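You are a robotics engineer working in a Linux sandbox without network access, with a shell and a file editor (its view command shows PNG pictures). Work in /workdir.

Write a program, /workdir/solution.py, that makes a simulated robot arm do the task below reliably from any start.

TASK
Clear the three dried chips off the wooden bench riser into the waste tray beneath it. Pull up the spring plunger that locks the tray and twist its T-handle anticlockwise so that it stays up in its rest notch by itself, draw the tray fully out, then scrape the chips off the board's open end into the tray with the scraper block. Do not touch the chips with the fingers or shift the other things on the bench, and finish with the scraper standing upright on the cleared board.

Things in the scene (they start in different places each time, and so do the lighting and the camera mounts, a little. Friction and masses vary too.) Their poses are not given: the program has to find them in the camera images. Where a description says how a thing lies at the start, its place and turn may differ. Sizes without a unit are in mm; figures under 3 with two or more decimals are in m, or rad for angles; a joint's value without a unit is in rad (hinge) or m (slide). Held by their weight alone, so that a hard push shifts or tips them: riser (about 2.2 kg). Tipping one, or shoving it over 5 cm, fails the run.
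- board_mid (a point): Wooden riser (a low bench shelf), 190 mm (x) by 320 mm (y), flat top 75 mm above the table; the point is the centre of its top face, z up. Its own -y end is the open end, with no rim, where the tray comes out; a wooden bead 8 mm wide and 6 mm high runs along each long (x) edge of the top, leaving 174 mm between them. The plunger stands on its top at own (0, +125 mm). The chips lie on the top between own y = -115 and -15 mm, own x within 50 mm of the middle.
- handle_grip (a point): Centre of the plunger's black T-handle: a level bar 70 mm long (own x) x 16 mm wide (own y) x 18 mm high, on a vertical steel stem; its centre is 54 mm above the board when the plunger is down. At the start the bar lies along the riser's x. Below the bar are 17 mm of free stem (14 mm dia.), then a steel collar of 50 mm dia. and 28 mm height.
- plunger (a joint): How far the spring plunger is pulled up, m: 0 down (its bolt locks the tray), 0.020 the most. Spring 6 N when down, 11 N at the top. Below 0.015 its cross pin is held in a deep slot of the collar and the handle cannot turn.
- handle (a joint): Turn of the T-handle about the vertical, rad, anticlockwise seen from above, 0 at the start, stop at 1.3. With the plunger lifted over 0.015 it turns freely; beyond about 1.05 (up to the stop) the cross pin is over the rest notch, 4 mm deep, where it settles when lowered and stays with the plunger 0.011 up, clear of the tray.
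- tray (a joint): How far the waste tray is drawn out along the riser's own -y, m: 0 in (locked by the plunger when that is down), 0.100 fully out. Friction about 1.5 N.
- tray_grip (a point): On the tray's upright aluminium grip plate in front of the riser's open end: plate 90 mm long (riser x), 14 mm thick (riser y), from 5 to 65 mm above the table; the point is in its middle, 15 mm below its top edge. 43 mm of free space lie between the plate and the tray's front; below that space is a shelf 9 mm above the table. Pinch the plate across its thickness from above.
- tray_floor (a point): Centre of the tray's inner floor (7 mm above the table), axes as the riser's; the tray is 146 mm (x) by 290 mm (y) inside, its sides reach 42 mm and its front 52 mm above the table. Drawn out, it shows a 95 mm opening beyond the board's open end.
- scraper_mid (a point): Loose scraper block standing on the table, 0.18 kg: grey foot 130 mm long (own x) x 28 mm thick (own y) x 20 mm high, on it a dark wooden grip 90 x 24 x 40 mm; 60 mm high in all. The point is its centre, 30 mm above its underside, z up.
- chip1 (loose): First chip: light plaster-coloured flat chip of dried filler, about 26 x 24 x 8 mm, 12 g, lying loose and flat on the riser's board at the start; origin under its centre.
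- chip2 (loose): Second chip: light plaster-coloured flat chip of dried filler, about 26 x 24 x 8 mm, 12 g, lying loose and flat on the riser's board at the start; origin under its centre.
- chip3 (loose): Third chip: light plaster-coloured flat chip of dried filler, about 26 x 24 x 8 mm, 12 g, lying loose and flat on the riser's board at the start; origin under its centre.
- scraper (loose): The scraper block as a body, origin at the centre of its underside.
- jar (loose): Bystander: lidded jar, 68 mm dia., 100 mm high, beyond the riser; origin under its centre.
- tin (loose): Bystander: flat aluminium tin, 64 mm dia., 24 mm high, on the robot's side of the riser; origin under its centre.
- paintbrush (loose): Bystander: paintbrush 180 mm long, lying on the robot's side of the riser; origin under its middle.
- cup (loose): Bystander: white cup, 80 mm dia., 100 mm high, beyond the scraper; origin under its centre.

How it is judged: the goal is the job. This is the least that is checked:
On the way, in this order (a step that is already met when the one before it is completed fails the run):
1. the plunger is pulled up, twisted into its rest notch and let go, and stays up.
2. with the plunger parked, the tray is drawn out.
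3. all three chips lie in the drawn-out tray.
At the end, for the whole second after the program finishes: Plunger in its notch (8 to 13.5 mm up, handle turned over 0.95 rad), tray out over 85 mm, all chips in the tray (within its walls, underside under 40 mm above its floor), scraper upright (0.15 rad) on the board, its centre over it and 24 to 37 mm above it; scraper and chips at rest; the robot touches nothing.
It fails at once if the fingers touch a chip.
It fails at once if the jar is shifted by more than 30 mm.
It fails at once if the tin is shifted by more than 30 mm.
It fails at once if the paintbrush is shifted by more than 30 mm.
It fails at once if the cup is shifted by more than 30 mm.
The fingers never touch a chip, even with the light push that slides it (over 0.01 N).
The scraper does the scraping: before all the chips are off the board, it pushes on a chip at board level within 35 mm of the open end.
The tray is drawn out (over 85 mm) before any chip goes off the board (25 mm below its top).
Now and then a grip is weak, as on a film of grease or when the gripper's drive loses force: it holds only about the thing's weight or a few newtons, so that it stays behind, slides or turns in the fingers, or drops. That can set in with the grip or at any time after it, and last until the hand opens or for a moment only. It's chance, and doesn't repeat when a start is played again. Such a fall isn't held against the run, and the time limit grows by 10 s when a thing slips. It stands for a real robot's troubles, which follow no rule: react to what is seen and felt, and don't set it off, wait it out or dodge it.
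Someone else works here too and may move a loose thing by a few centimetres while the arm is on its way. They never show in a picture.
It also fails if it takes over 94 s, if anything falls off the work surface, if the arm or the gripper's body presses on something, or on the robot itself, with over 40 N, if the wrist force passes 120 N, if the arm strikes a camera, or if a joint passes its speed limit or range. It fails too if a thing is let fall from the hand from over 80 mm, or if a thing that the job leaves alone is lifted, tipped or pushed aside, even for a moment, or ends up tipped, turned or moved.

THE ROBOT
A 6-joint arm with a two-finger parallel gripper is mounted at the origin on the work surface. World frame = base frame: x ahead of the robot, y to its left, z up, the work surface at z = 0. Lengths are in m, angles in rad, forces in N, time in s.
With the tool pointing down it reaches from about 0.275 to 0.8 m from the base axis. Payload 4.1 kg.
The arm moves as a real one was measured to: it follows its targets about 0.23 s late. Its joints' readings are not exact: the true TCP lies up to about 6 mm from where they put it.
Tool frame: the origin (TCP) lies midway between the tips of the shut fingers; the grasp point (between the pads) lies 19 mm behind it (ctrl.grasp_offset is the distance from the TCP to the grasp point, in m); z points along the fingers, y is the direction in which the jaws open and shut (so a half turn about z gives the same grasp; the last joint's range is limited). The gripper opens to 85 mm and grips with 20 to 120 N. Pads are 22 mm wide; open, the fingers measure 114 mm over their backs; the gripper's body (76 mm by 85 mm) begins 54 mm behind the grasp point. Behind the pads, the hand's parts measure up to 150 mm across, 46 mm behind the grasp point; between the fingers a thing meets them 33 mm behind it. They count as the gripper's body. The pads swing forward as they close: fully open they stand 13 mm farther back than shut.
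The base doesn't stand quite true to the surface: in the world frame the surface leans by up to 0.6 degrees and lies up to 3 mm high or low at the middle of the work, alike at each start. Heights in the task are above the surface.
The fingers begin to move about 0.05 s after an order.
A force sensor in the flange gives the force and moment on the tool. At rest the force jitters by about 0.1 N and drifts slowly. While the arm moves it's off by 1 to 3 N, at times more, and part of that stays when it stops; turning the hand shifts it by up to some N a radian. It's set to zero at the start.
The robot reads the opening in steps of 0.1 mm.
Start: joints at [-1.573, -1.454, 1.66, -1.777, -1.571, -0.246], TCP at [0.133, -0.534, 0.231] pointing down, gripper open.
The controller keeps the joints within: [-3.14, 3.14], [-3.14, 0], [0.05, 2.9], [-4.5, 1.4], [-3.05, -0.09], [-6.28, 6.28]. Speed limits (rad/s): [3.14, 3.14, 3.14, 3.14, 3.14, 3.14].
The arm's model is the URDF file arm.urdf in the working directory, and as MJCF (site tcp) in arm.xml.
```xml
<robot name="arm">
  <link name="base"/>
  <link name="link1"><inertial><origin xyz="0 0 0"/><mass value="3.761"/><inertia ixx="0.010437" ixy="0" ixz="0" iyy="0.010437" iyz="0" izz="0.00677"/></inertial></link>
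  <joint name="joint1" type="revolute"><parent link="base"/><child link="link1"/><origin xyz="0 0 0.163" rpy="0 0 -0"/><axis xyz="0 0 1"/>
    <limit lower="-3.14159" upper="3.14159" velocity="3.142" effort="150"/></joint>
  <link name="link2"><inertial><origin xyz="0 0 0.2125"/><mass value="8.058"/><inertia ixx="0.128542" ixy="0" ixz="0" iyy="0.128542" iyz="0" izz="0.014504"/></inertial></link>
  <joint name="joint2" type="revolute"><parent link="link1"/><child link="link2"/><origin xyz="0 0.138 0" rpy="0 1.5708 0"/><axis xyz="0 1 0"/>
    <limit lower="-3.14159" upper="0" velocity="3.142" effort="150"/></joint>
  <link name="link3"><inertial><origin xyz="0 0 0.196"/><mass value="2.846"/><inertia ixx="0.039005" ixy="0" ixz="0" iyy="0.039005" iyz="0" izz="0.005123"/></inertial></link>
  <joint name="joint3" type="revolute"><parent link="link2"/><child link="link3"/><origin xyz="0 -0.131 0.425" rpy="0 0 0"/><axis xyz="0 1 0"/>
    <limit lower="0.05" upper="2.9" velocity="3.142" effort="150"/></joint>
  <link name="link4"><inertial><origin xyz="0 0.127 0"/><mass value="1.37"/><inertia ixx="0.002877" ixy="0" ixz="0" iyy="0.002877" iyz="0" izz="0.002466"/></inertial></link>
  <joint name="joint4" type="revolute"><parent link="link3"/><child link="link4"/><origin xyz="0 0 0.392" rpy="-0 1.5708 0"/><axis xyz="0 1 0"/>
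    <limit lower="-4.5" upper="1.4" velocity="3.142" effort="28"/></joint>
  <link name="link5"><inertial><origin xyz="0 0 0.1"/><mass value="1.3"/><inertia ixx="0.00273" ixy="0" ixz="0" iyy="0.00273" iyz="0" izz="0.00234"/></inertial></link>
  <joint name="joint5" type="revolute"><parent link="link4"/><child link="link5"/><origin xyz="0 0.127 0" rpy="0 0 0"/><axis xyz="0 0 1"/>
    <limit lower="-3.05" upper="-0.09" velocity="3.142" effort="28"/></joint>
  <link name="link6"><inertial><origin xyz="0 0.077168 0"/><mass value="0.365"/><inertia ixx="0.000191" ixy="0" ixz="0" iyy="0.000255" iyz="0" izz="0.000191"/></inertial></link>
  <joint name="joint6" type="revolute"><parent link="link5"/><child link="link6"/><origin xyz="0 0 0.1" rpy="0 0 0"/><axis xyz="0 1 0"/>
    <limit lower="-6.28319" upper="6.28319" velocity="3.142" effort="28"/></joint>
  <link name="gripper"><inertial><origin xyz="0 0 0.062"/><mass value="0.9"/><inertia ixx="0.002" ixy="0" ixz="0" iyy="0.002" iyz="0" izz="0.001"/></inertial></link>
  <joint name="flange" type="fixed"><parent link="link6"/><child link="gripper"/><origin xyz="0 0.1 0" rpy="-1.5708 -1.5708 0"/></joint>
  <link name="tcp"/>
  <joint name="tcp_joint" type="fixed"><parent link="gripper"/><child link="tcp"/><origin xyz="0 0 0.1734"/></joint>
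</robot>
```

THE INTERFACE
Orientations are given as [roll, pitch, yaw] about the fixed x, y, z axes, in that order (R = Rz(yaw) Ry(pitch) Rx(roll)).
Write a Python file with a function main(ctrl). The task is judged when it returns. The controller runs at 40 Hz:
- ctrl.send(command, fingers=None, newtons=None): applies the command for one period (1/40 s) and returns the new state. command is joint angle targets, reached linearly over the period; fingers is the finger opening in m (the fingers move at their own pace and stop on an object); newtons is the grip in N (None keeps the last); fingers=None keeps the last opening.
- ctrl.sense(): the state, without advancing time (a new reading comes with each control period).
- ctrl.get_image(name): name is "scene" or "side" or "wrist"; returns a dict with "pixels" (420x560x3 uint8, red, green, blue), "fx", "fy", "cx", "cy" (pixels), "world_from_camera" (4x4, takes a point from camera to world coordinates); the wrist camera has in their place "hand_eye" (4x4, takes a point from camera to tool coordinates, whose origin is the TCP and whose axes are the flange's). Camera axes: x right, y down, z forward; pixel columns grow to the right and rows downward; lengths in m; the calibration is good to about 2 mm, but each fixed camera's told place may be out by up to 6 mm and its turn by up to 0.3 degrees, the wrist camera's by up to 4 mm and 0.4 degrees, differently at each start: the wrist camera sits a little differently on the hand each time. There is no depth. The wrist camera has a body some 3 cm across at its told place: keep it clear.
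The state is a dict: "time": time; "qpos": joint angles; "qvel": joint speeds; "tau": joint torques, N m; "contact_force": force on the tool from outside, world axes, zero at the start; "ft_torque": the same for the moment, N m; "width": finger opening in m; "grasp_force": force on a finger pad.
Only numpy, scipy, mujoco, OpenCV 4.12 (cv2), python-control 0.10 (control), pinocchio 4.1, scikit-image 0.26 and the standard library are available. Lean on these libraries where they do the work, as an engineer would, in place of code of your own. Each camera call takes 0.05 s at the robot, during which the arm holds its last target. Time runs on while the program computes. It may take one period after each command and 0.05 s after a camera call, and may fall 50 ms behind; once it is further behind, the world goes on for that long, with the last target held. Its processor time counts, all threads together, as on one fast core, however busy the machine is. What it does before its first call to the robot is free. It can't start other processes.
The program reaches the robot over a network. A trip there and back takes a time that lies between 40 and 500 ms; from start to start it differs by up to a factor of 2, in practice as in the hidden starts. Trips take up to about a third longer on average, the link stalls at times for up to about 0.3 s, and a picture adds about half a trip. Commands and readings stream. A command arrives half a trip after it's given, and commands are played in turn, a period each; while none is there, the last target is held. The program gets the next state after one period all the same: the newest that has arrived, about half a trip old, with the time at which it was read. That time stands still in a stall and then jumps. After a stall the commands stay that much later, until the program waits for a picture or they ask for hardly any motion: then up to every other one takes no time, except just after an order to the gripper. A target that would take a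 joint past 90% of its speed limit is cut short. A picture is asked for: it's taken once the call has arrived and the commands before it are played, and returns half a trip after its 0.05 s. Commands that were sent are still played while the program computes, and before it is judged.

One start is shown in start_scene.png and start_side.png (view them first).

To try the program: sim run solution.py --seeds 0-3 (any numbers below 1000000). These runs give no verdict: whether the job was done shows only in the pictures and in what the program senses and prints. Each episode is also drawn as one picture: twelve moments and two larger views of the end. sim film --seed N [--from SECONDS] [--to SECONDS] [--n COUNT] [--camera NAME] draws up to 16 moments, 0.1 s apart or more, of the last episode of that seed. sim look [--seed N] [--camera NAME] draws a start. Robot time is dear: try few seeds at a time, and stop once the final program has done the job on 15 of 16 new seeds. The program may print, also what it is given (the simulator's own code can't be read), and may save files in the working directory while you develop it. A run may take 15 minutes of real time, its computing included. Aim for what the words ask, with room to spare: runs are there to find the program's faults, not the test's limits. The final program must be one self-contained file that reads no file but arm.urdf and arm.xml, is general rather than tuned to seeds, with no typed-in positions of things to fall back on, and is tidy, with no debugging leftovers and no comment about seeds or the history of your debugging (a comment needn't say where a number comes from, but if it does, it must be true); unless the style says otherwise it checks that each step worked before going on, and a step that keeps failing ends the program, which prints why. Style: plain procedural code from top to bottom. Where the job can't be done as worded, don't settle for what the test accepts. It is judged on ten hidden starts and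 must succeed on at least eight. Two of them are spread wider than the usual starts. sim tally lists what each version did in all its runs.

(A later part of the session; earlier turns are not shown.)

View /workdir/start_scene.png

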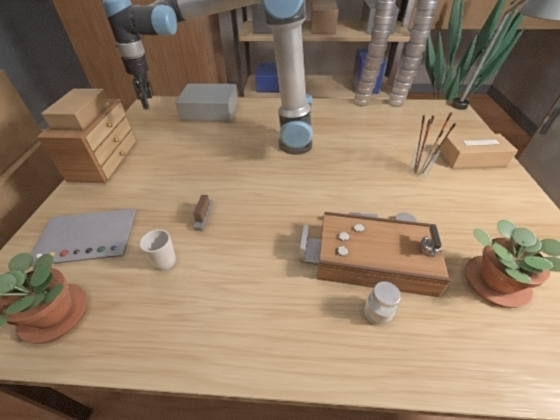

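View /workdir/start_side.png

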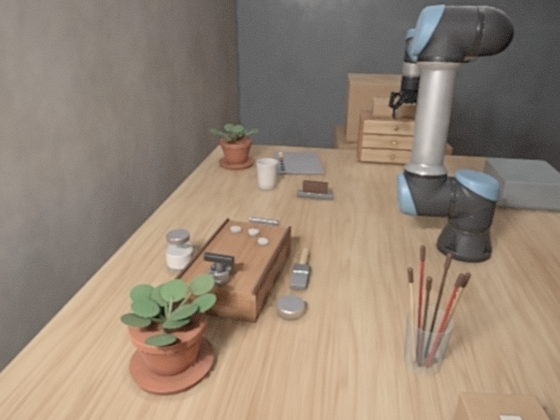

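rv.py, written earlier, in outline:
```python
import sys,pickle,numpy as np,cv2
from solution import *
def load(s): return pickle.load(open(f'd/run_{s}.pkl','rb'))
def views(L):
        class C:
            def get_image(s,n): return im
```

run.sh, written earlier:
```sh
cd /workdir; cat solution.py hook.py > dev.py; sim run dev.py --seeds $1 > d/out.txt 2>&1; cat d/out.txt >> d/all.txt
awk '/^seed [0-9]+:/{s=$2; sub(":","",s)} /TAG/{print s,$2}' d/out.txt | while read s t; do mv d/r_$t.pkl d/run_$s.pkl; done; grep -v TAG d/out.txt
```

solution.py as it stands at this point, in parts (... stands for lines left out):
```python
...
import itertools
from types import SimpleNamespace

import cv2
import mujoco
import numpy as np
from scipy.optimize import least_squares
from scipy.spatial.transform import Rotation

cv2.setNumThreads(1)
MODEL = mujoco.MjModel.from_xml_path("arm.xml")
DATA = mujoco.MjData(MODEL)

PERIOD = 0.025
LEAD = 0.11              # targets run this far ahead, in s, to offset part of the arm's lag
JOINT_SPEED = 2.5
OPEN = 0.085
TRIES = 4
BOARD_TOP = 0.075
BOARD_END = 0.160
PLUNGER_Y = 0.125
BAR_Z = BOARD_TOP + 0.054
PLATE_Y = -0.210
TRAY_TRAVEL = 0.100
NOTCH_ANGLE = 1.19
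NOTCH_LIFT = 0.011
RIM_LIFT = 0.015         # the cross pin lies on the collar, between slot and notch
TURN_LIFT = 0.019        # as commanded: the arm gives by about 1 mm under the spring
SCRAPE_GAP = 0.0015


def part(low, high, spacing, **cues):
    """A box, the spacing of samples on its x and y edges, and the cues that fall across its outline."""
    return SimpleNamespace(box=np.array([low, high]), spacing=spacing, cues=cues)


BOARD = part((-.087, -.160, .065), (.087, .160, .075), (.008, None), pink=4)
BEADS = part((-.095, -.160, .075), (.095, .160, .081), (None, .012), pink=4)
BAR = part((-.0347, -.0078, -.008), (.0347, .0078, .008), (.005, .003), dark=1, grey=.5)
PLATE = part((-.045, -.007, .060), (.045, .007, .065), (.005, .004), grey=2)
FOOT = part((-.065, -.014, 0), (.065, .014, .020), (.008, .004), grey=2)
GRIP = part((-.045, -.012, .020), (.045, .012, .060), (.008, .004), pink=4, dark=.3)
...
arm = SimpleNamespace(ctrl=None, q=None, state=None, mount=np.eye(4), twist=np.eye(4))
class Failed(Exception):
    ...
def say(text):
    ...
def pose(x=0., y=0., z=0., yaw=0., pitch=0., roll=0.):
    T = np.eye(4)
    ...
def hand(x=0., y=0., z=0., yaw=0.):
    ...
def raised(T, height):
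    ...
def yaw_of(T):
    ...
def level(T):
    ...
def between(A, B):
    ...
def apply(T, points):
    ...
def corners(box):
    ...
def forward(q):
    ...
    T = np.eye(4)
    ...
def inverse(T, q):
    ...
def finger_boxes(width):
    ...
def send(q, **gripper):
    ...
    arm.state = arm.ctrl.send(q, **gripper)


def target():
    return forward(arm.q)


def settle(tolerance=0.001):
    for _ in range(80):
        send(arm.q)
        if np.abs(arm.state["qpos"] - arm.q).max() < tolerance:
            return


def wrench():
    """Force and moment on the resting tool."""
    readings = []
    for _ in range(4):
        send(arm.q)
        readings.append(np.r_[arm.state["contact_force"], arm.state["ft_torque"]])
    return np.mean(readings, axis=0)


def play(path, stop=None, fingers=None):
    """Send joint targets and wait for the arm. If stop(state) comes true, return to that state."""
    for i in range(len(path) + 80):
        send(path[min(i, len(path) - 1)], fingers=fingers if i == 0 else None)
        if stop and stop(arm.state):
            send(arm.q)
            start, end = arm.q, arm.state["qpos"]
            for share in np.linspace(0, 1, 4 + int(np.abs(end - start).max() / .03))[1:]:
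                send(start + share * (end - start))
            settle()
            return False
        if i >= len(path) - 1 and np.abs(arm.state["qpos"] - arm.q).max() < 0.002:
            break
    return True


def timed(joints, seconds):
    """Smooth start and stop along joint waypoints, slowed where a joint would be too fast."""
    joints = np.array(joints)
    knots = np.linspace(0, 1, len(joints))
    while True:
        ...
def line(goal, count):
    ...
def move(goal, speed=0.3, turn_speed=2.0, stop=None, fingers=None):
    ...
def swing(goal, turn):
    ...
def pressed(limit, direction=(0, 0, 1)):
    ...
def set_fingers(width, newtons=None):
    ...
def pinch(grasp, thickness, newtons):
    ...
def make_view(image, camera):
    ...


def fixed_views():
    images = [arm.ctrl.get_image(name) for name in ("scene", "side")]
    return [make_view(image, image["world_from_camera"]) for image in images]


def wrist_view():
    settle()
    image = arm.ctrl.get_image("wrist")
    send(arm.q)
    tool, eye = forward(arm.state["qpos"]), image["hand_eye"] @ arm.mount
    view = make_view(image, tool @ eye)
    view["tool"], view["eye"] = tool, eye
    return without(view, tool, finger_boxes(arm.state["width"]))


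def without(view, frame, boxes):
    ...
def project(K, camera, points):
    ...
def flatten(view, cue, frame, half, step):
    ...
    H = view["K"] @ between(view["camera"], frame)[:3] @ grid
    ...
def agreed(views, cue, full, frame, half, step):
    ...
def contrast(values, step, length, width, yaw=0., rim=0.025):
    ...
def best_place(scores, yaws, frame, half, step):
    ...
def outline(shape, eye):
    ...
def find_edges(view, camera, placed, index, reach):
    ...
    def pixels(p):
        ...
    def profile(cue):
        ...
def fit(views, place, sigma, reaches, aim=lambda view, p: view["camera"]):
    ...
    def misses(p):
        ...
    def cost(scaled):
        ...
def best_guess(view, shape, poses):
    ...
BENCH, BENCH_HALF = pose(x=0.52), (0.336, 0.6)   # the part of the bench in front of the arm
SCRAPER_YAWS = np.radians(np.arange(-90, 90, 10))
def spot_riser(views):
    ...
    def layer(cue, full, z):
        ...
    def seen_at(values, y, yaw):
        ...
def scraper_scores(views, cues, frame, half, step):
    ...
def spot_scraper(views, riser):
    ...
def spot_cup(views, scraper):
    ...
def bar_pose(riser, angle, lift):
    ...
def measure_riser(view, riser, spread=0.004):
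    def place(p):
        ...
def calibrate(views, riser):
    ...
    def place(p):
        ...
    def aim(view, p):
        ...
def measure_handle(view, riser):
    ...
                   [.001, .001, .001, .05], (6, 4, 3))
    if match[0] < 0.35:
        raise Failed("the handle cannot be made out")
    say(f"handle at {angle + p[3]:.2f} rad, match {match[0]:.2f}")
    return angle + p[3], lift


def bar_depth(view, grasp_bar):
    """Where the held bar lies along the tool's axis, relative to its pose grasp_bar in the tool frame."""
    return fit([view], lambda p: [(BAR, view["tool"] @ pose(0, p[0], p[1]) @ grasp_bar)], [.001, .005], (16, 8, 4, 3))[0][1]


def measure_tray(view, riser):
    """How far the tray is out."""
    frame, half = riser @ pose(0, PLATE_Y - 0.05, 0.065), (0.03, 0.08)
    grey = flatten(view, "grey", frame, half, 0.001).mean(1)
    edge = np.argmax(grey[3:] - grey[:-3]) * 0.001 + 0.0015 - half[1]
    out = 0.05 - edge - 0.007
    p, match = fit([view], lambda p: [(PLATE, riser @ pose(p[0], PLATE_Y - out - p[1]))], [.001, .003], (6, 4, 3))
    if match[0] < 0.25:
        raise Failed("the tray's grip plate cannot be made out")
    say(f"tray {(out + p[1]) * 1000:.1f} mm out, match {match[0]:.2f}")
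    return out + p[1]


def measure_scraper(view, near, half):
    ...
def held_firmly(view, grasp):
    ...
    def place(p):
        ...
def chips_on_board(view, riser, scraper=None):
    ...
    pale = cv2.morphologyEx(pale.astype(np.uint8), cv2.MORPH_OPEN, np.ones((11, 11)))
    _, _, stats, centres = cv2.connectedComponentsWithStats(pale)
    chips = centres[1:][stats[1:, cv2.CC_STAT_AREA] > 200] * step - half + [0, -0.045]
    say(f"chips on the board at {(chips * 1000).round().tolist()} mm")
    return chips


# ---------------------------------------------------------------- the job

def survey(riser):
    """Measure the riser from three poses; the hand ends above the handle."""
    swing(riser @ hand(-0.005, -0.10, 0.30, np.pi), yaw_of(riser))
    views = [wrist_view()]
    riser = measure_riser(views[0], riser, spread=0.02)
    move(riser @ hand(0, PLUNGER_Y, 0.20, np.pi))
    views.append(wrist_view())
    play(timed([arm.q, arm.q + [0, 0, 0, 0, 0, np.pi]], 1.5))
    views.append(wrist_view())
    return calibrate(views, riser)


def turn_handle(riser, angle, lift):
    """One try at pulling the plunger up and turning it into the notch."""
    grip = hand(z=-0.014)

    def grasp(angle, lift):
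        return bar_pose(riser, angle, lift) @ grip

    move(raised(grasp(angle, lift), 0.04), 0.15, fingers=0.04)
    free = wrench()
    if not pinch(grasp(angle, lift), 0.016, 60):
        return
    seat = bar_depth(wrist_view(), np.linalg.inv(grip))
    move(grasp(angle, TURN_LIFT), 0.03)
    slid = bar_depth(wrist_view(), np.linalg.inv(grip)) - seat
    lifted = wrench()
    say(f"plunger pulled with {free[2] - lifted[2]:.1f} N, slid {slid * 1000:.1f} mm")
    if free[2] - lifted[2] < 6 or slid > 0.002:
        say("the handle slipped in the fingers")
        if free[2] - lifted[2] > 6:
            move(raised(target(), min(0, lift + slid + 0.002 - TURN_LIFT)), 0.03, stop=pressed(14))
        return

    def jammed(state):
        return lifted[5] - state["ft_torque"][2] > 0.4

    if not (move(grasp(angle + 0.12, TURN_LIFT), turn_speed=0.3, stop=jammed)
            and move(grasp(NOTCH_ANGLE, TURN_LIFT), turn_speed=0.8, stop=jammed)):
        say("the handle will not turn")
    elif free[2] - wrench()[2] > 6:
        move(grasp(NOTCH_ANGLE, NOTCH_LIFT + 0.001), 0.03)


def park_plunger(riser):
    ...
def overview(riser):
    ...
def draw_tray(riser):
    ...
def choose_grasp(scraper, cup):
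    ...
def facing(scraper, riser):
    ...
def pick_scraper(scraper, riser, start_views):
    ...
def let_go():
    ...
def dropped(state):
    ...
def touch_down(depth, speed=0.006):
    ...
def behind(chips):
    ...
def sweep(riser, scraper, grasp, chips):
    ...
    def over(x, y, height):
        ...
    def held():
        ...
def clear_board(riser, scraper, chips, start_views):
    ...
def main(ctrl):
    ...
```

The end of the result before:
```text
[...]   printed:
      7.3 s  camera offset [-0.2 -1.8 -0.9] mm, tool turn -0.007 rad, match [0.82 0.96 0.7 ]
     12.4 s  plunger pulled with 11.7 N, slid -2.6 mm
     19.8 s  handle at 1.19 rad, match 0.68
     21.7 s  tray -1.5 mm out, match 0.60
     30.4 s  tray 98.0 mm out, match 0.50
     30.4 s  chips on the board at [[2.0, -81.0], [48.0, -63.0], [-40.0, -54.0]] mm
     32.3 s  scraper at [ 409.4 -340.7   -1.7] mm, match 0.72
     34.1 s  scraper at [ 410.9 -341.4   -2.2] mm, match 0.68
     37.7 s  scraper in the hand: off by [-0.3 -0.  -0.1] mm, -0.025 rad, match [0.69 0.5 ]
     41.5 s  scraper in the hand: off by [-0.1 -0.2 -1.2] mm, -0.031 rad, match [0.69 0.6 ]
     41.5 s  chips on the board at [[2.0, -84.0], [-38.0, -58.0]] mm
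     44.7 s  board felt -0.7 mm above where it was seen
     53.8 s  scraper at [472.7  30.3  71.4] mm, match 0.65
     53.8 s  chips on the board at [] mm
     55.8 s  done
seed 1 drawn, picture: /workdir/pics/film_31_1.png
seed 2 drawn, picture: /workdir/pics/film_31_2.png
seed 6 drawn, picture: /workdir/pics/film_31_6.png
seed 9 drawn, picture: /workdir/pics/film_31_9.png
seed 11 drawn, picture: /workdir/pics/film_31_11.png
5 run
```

```bash
cd /workdir; cat > t4.py <<'E'
from rv import *
rows=[]
for s in (1,2,6,9,11):
    V=views(load(s)); rows.append(np.hstack([V[k]['pixels'][40:400,60:500] for k in (5,6,-2,-1)]))
cv2.imwrite('m.png',np.vstack(rows)[...,::-1])
E
python t4.py
```

View /workdir/m.png

```bash
cd /workdir; sim film --seed 6 --from 46 --to 54 --n 12 --camera scene; ls -t pics | head -1
```

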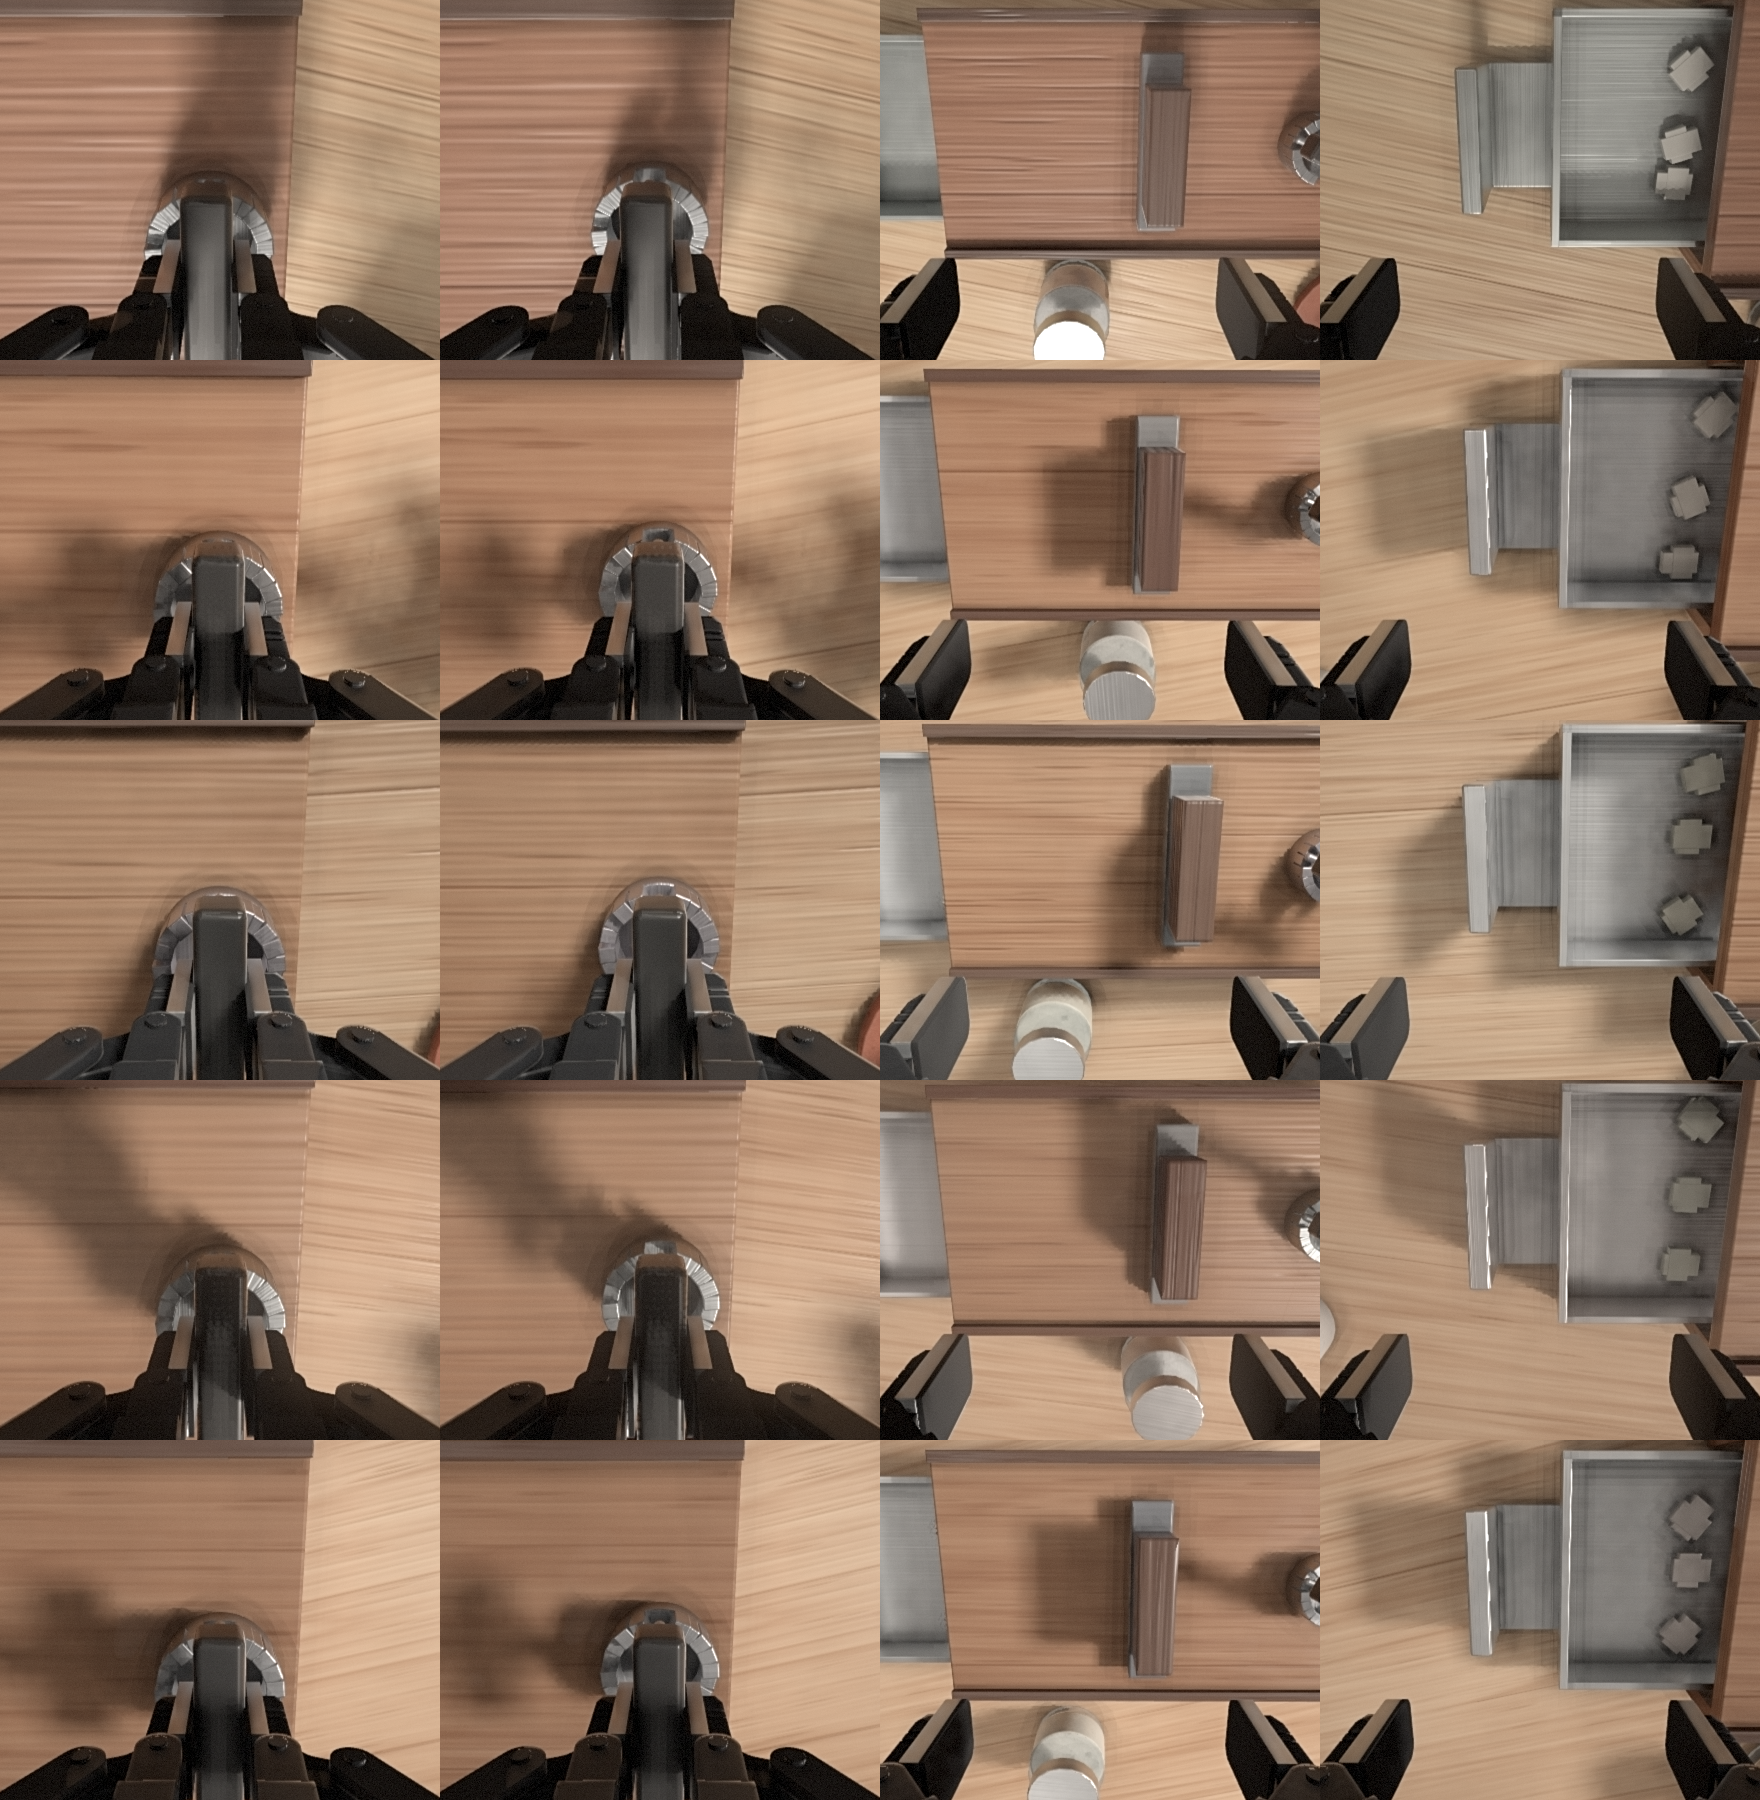

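```text
picture: /workdir/pics/part_0_6.png
part_0_6.png
```

View /workdir/pics/part_0_6.png

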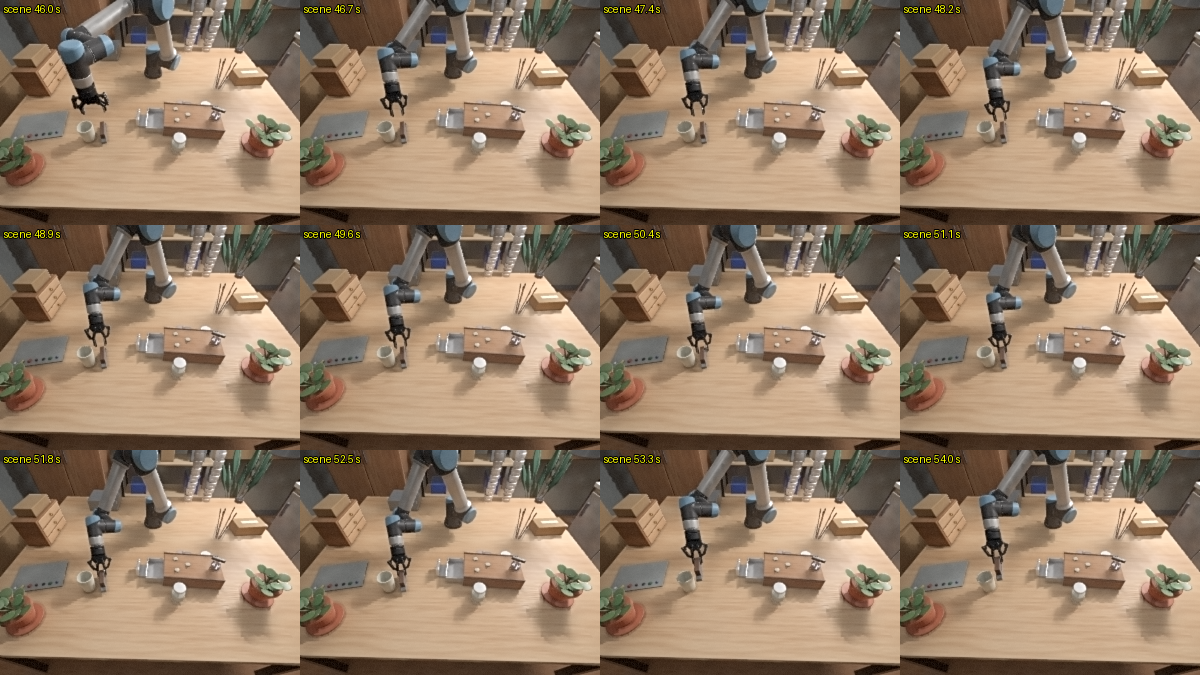

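```bash
cd /workdir; cat > ed.py <<'E'
s=open('solution.py').read()
def rep(a,b):
    global s
    assert s.count(a)==1,a
    s=s.replace(a,b)
def cut(a,b,new):
    global s
    i=s.index(a); j=s.index(b,i) if b else len(s); s=s[:i]+new+s[j:]
def save(): open('solution.py','w').write(s)
E
python - <<'E'
from ed import *
cut("def settle(","def wrench",'''def settle(tolerance=0.001, stop=None):
    """Wait until the arm is at its target, or rests short of it under load; False if stop(state) comes true."""
    for i in range(80):
        send(arm.q)
        if stop and stop(arm.state):
            return False
        error = np.abs(arm.state["qpos"] - arm.q).max()
        if error < tolerance or (i > 8 and error < 0.008 and np.abs(arm.state["qvel"]).max() < 0.005):
            break
    return True


''')
cut("def play(","def timed",'''def play(path, stop=None, fingers=None):
    """Send joint targets and wait for the arm. If stop(state) comes true, go back there and return False."""
    for i, q in enumerate(path):
        send(q, fingers=fingers if i == 0 else None)
        if stop and stop(arm.state):
            break
    else:
        if settle(0.002, stop):
            return True
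    for q in np.linspace(arm.q, arm.state["qpos"], 4 + int(np.abs(arm.state["qpos"] - arm.q).max() / 0.03)):
        send(q)
    settle()
    return False


''')
cut("def bar_depth","def measure_tray",'''def bar_slid(before, after, grip):
    """How far the held bar has slid towards the fingertips between two views."""
    step = 0.0002
    end = np.linalg.inv(grip) @ pose(-0.034, 0, 0.009)   # the top edge of the bar's near end, in the tool frame
    patch = flatten(before, "dark", before["tool"] @ end, (0.004, 0.006), step)
    field = flatten(after, "dark", after["tool"] @ end, (0.010, 0.006), step)
    shift = cv2.matchTemplate(field, patch, cv2.TM_CCOEFF_NORMED).argmax() * step - 0.006
    eye = between(end, before["eye"])[:3, 3]
    return shift * eye[2] / eye[0]


''')
rep("seat = bar_depth(wrist_view(), np.linalg.inv(grip))","seated = wrist_view()")
rep("slid = bar_depth(wrist_view(), np.linalg.inv(grip)) - seat","slid = bar_slid(seated, wrist_view(), grip)")
rep('''# ---------------------------------------------------------------- the job
''','''def chips_in_tray(view, riser):
    """How many chips show as light, warm patches on the tray's floor."""
    frame, half, step = riser @ pose(0, -0.195, 0.015), (0.08, 0.06), 0.002
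    light = -flatten(view, "dark", frame, half, step) - 2 * flatten(view, "grey", frame, half, step)
    opened = [cv2.morphologyEx(light, cv2.MORPH_OPEN, cv2.getStructuringElement(cv2.MORPH_ELLIPSE, (n, n)))
              for n in (9, 19)]
    score = cv2.blur(opened[0] - opened[1], (7, 7))
    peaks = peak_local_max(score, min_distance=8, threshold_abs=0.05, exclude_border=7, p_norm=2)
    say(f"{len(peaks)} chips in the tray {score[tuple(peaks.T)]}")
    return len(peaks)


# ---------------------------------------------------------------- the job
''')
rep("import Rotation\n","import Rotation\nfrom skimage.feature import peak_local_max\n")
rep('''        wrist_view()
        say("done")''','''        if chips_in_tray(wrist_view(), riser) < 3:
            raise Failed("the board is clear, but not all three chips can be made out in the tray")
        say("done")''')
rep("cv2.setNumThreads(1)\n","cv2.setNumThreads(1)\nnp.set_printoptions(suppress=True)\n")
save()
E
cat > t4.py <<'E'
from rv import *
import solution as S
rows=[]
for s in (1,2,6,9,11):
    V=views(load(s)); g=hand(z=-.014)
    print(s,bar_slid(V[5],V[6],g)*1000, bar_slid(V[5],dict(V[6],camera=V[6]['camera']@between(V[6]['eye'],pose(z=-.003))@V[6]['eye']),g)*1000)
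    arm.twist=load(s)['images'][-1][4]
    R=V[-1]['tool']@np.linalg.inv(hand(.02,-.27,.18)); chips_in_tray(V[-1],R)
    print([ (round(st['time'],1),st['contact_force'].round(0)) for q,k,st in load(s)['states'][::12] if 48<st['time']<54] if s==6 else '')
E
python t4.py
```

```text
1 -0.0 -3.0150634330881463
 59.6 s  3 chips in the tray [0.78 0.58 0.06]

2 0.5710736078775055 -2.8553680393875323
 64.7 s  3 chips in the tray [0.68 0.6  0.48]

6 -0.0 -3.0589023755203244
 73.1 s  5 chips in the tray [0.72 0.55 0.55 0.11 0.08]
[(48.1, array([ 2., -5.,  3.])), (48.7, array([ 2., -5.,  4.])), (49.0, array([ 2., -5.,  3.])), (49.3, array([ 2., -6.,  3.])), (49.6, array([ 2., -6.,  2.])), (49.9, array([ 2., -5.,  3.])), (50.2, array([ 2., -6.,  2.])), (50.5, array([ 3., -5.,  3.])), (50.8, array([ 3., -6.,  3.])), (51.1, array([ 3., -6.,  4.])), (51.4, array([ 3., -5.,  1.])), (51.7, array([ 3., -6.,  1.])), (52.0, array([ 2., -5.,  0.])), (52.6, array([ 2., -5., -0.])), (52.9, array([ 1., -5.,  1.])), (53.2, array([ 3., -6.,  0.])), (53.5, array([ 3., -5.,  1.])), (53.8, array([ 2., -5.,  2.]))]
9 -0.6252184571887784 -3.751310743132663
 57.6 s  4 chips in the tray [0.45 0.41 0.38 0.06]

11 -0.0 -2.88015793944485
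 55.8 s  3 chips in the tray [0.66 0.61 0.53]
```

```bash
cd /workdir; python - <<'E'
from ed import *
cut("    score = cv2.blur(opened","\n\n\n# ---",'''    count = np.sum(opened[0] - opened[1] > 0.22) * step ** 2 / CHIP_AREA
    say(f"{count:.1f} chips' worth of pale patches in the tray")
    return round(count)''')
rep("from skimage.feature import peak_local_max\n","")
rep("SCRAPE_GAP = 0.0015\n","SCRAPE_GAP = 0.0015\nCHIP_AREA = 0.0005\n")
save()
E
sed -i '/contact_force/d' t4.py; python t4.py; bash run.sh 16-23 | grep -v -e drawn -e printed
```

```text
1 -0.0 -3.0150634330881463
 59.6 s  3.5 chips' worth of pale patches in the tray
2 0.5710736078775055 -2.8553680393875323
 64.7 s  5.7 chips' worth of pale patches in the tray
6 -0.0 -3.0589023755203244
 73.1 s  4.8 chips' worth of pale patches in the tray
9 -0.6252184571887784 -3.751310743132663
 57.6 s  3.6 chips' worth of pale patches in the tray
11 -0.0 -2.88015793944485
 55.8 s  4.6 chips' worth of pale patches in the tray
seed 16: ran (5.05 s, 0.26 s of it while the program computed)
  peaks (forces smoothed over 0.04 s; joint_speed as a share of its limit): {'wrist_N': 1.28, 'joint_speed': 0.72}
      3.6 s  stopped: the riser's outline is not where it should be (match [0.14 0.08])
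seed 17: ran (59.51 s, 0.57 s of it while the program computed)
  peaks (forces smoothed over 0.04 s; joint_speed as a share of its limit): {'wrist_N': 15.26, 'joint_speed': 0.77}
      7.6 s  camera offset [1.4 3.7 0.8] mm, tool turn -0.008 rad, match [0.96 0.74 0.65]
     12.5 s  plunger pulled with 11.2 N, slid -0.0 mm
     20.0 s  handle at 1.19 rad, match 0.76
     22.0 s  tray -1.0 mm out, match 0.55
     30.8 s  tray 98.4 mm out, match 0.57
     30.8 s  chips on the board at [[-41.0, -102.0], [45.0, -56.0], [-4.0, -24.0]] mm
     33.3 s  scraper at [ 373.6 -402.5    3.1] mm, match 0.84
     35.0 s  scraper at [ 374.3 -403.5    2.9] mm, match 0.90
     38.7 s  scraper in the hand: off by [-0.1 -0.4 -1.9] mm, -0.022 rad, match [0.85 0.8 ]
     43.2 s  scraper in the hand: off by [-0.3 -0.3 -1.5] mm, 0.006 rad, match [0.77 1.  ]
     43.2 s  chips on the board at [[-43.0, -98.0]] mm
     46.3 s  board felt 0.7 mm above where it was seen
     56.2 s  scraper at [625.6 144.8  76. ] mm, match 0.64
     56.2 s  chips on the board at [] mm
     58.1 s  4.7 chips' worth of pale patches in the tray
     58.1 s  done
seed 18: ran (58.43 s, 0.91 s of it while the program computed)
  peaks (forces smoothed over 0.04 s; joint_speed as a share of its limit): {'wrist_N': 13.6, 'joint_speed': 0.77}; upsets: ['scraper was moved 35 mm at 26.9 s']
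      7.8 s  camera offset [-0.1 -0.8 -0.5] mm, tool turn -0.009 rad, match [0.82 0.9  0.63]
     12.7 s  plunger pulled with 12.2 N, slid 0.6 mm
     20.1 s  handle at 1.19 rad, match 0.45
     22.1 s  tray -1.2 mm out, match 0.64
     30.9 s  tray 97.4 mm out, match 0.48
     30.9 s  chips on the board at [[-44.0, -93.0], [49.0, -49.0], [5.0, -33.0]] mm
     33.1 s  scraper at [ 468.6 -364.     2.6] mm, match 0.72
     34.9 s  scraper at [ 469.4 -364.6    2.6] mm, match 0.69
     38.7 s  scraper in the hand: off by [ 0.  -0.2  3.7] mm, -0.036 rad, match [0.54 0.9 ]
     42.8 s  scraper in the hand: off by [ 0.3 -0.   1.6] mm, -0.046 rad, match [0.85 0.8 ]
     42.8 s  chips on the board at [[-44.0, -95.0], [5.0, -34.0]] mm
     45.2 s  board felt 4.4 mm above where it was seen
     55.0 s  scraper at [615.4  94.5  76.7] mm, match 0.63
     55.0 s  chips on the board at [] mm
     57.0 s  6.2 chips' worth of pale patches in the tray
     57.0 s  done
seed 19: ran (59.34 s, 0.95 s of it while the program computed)
  peaks (forces smoothed over 0.04 s; joint_speed as a share of its limit): {'wrist_N': 18.09, 'joint_speed': 0.77}
      7.7 s  camera offset [ 3.6  0.6 -0. ] mm, tool turn -0.009 rad, match [0.85 0.81 0.73]
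     12.6 s  plunger pulled with 11.3 N, slid -0.0 mm
     19.9 s  handle at 1.19 rad, match 0.68
     21.8 s  tray -1.4 mm out, match 0.60
     30.7 s  tray 99.7 mm out, match 0.57
     30.7 s  chips on the board at [[44.0, -67.0], [0.0, -53.0], [-46.0, -30.0]] mm
     33.3 s  scraper at [ 473.3 -344.7   -0.7] mm, match 0.75
     35.1 s  scraper at [ 474.6 -344.9   -0.8] mm, match 0.95
     38.7 s  scraper in the hand: off by [-0.1  0.1 -2.4] mm, -0.032 rad, match [0.77 1.  ]
     43.3 s  scraper in the hand: off by [-0.2  0.1 -2.6] mm, -0.026 rad, match [0.92 0.7 ]
     43.3 s  chips on the board at [] mm
     46.3 s  board felt 0.7 mm above where it was seen
     56.0 s  scraper at [472.1 285.8  71.2] mm, match 0.54
     56.0 s  chips on the board at [] mm
     57.9 s  4.7 chips' worth of pale patches in the tray
     57.9 s  done
seed 20: ran (57.21 s, 0.56 s of it while the program computed)
  peaks (forces smoothed over 0.04 s; joint_speed as a share of its limit): {'wrist_N': 18.8, 'joint_speed': 0.77}; upsets: ['scraper was moved 26 mm at 25.5 s']
      7.4 s  camera offset [ 0.2  1.4 -0.2] mm, tool turn -0.005 rad, match [0.67 0.88 0.7 ]
     12.3 s  plunger pulled with 11.9 N, slid -0.0 mm
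     19.8 s  handle at 1.17 rad, match 0.71
     21.7 s  tray -1.2 mm out, match 0.60
     30.5 s  tray 98.1 mm out, match 0.45
     30.5 s  chips on the board at [[47.0, -104.0], [-2.0, -97.0], [-43.0, -68.0]] mm
     32.8 s  scraper at [ 477.9 -321.1    2. ] mm, match 0.79
     34.6 s  scraper at [ 478.8 -322.7    1.5] mm, match 0.91
     38.2 s  scraper in the hand: off by [-0.1 -0.4 -1.3] mm, -0.020 rad, match [0.54 0.9 ]
     42.3 s  scraper in the hand: off by [-0.  -0.3  1.1] mm, -0.026 rad, match [1.  0.9]
     42.3 s  chips on the board at [[-1.0, -102.0]] mm
     45.0 s  board felt 2.5 mm above where it was seen
     53.8 s  scraper at [490.1 132.3  74.6] mm, match 0.66
     53.8 s  chips on the board at [] mm
     55.8 s  2.0 chips' worth of pale patches in the tray
     55.8 s  stopped: the board is clear, but not all three chips can be made out in the tray
seed 21: ran (57.57 s, 0.88 s of it while the program computed)
  peaks (forces smoothed over 0.04 s; joint_speed as a share of its limit): {'wrist_N': 17.67, 'joint_speed': 0.77}
      7.5 s  camera offset [1.1 2.  0.4] mm, tool turn -0.004 rad, match [0.71 0.87 0.74]
     12.4 s  plunger pulled with 11.7 N, slid -0.0 mm
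     19.7 s  handle at 1.20 rad, match 0.82
     21.7 s  tray -1.6 mm out, match 0.52
     30.4 s  tray 98.0 mm out, match 0.48
     30.4 s  chips on the board at [[43.0, -89.0], [5.0, -86.0], [-40.0, -48.0]] mm
     32.2 s  scraper at [ 586.2 -281.     1.4] mm, match 0.82
     34.6 s  scraper at [ 586.9 -281.6    0.5] mm, match 0.88
     38.2 s  scraper in the hand: off by [-0.1 -0.3 -0.9] mm, 0.003 rad, match [0.54 1.  ]
     41.7 s  scraper in the hand: off by [-0.1 -0.3 -1.4] mm, -0.024 rad, match [0.92 0.9 ]
     41.7 s  chips on the board at [] mm
     44.8 s  board felt 0.2 mm above where it was seen
     54.1 s  scraper at [529.7  43.6  73.3] mm, match 0.91
     54.1 s  chips on the board at [] mm
     56.2 s  4.2 chips' worth of pale patches in the tray
     56.2 s  done
seed 22: ran (56.29 s, 0.56 s of it while the program computed)
  peaks (forces smoothed over 0.04 s; joint_speed as a share of its limit): {'wrist_N': 16.57, 'joint_speed': 0.77}
      7.7 s  camera offset [ 0.4  0.2 -0.5] mm, tool turn -0.008 rad, match [0.91 0.78 0.66]
     12.4 s  plunger pulled with 12.2 N, slid -0.0 mm
     19.7 s  handle at 1.19 rad, match 0.76
     21.6 s  tray -0.9 mm out, match 0.52
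     30.2 s  tray 98.3 mm out, match 0.48
     30.2 s  chips on the board at [[43.0, -95.0], [-1.0, -77.0], [-50.0, -60.0]] mm
     32.0 s  scraper at [ 500.7 -332.4   -1.5] mm, match 0.94
     33.7 s  scraper at [ 501.6 -332.8   -1.7] mm, match 0.92
     37.3 s  scraper in the hand: off by [-0.1 -0.3 -1.9] mm, 0.006 rad, match [0.38 0.9 ]
     40.8 s  scraper in the hand: off by [-0.7 -0.3 -0.9] mm, 0.036 rad, match [0.69 1.  ]
     40.8 s  chips on the board at [[-0.0, -84.0], [-49.0, -61.0]] mm
     44.0 s  board felt -0.3 mm above where it was seen
     53.0 s  scraper at [587.6  -5.7  73.4] mm, match 0.73
     53.0 s  chips on the board at [] mm
     54.9 s  4.7 chips' worth of pale patches in the tray
     54.9 s  done
seed 23: ran (58.43 s, 0.44 s of it while the program computed)
  peaks (forces smoothed over 0.04 s; joint_speed as a share of its limit): {'wrist_N': 15.28, 'joint_speed': 0.77}; upsets: ['scraper was moved 27 mm at 26.4 s']
      7.6 s  camera offset [ 0.7  0.1 -0.4] mm, tool turn -0.005 rad, match [0.91 0.84 0.72]
     12.3 s  plunger pulled with 11.8 N, slid -0.0 mm
     19.6 s  handle at 1.19 rad, match 0.76
     21.6 s  tray -0.9 mm out, match 0.52
     30.3 s  tray 99.2 mm out, match 0.57
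     30.3 s  chips on the board at [[-3.0, -68.0], [-42.0, -67.0], [45.0, -48.0]] mm
     32.7 s  scraper at [ 621.3 -329.5    3.5] mm, match 0.91
     35.1 s  scraper at [ 622.  -329.8    2.6] mm, match 0.96
     38.5 s  scraper in the hand: off by [ 0.3 -0.2 -2.5] mm, -0.041 rad, match [1. 1.]
     42.8 s  scraper in the hand: off by [ 0.3 -0.2 -2.5] mm, -0.035 rad, match [0.85 1.  ]
     42.8 s  chips on the board at [[-43.0, -68.0]] mm
     45.9 s  board felt -0.1 mm above where it was seen
     55.1 s  scraper at [566.2 204.7  75. ] mm, match 0.72
     55.1 s  chips on the board at [] mm
     57.0 s  5.2 chips' worth of pale patches in the tray
     57.0 s  done
8 run
```

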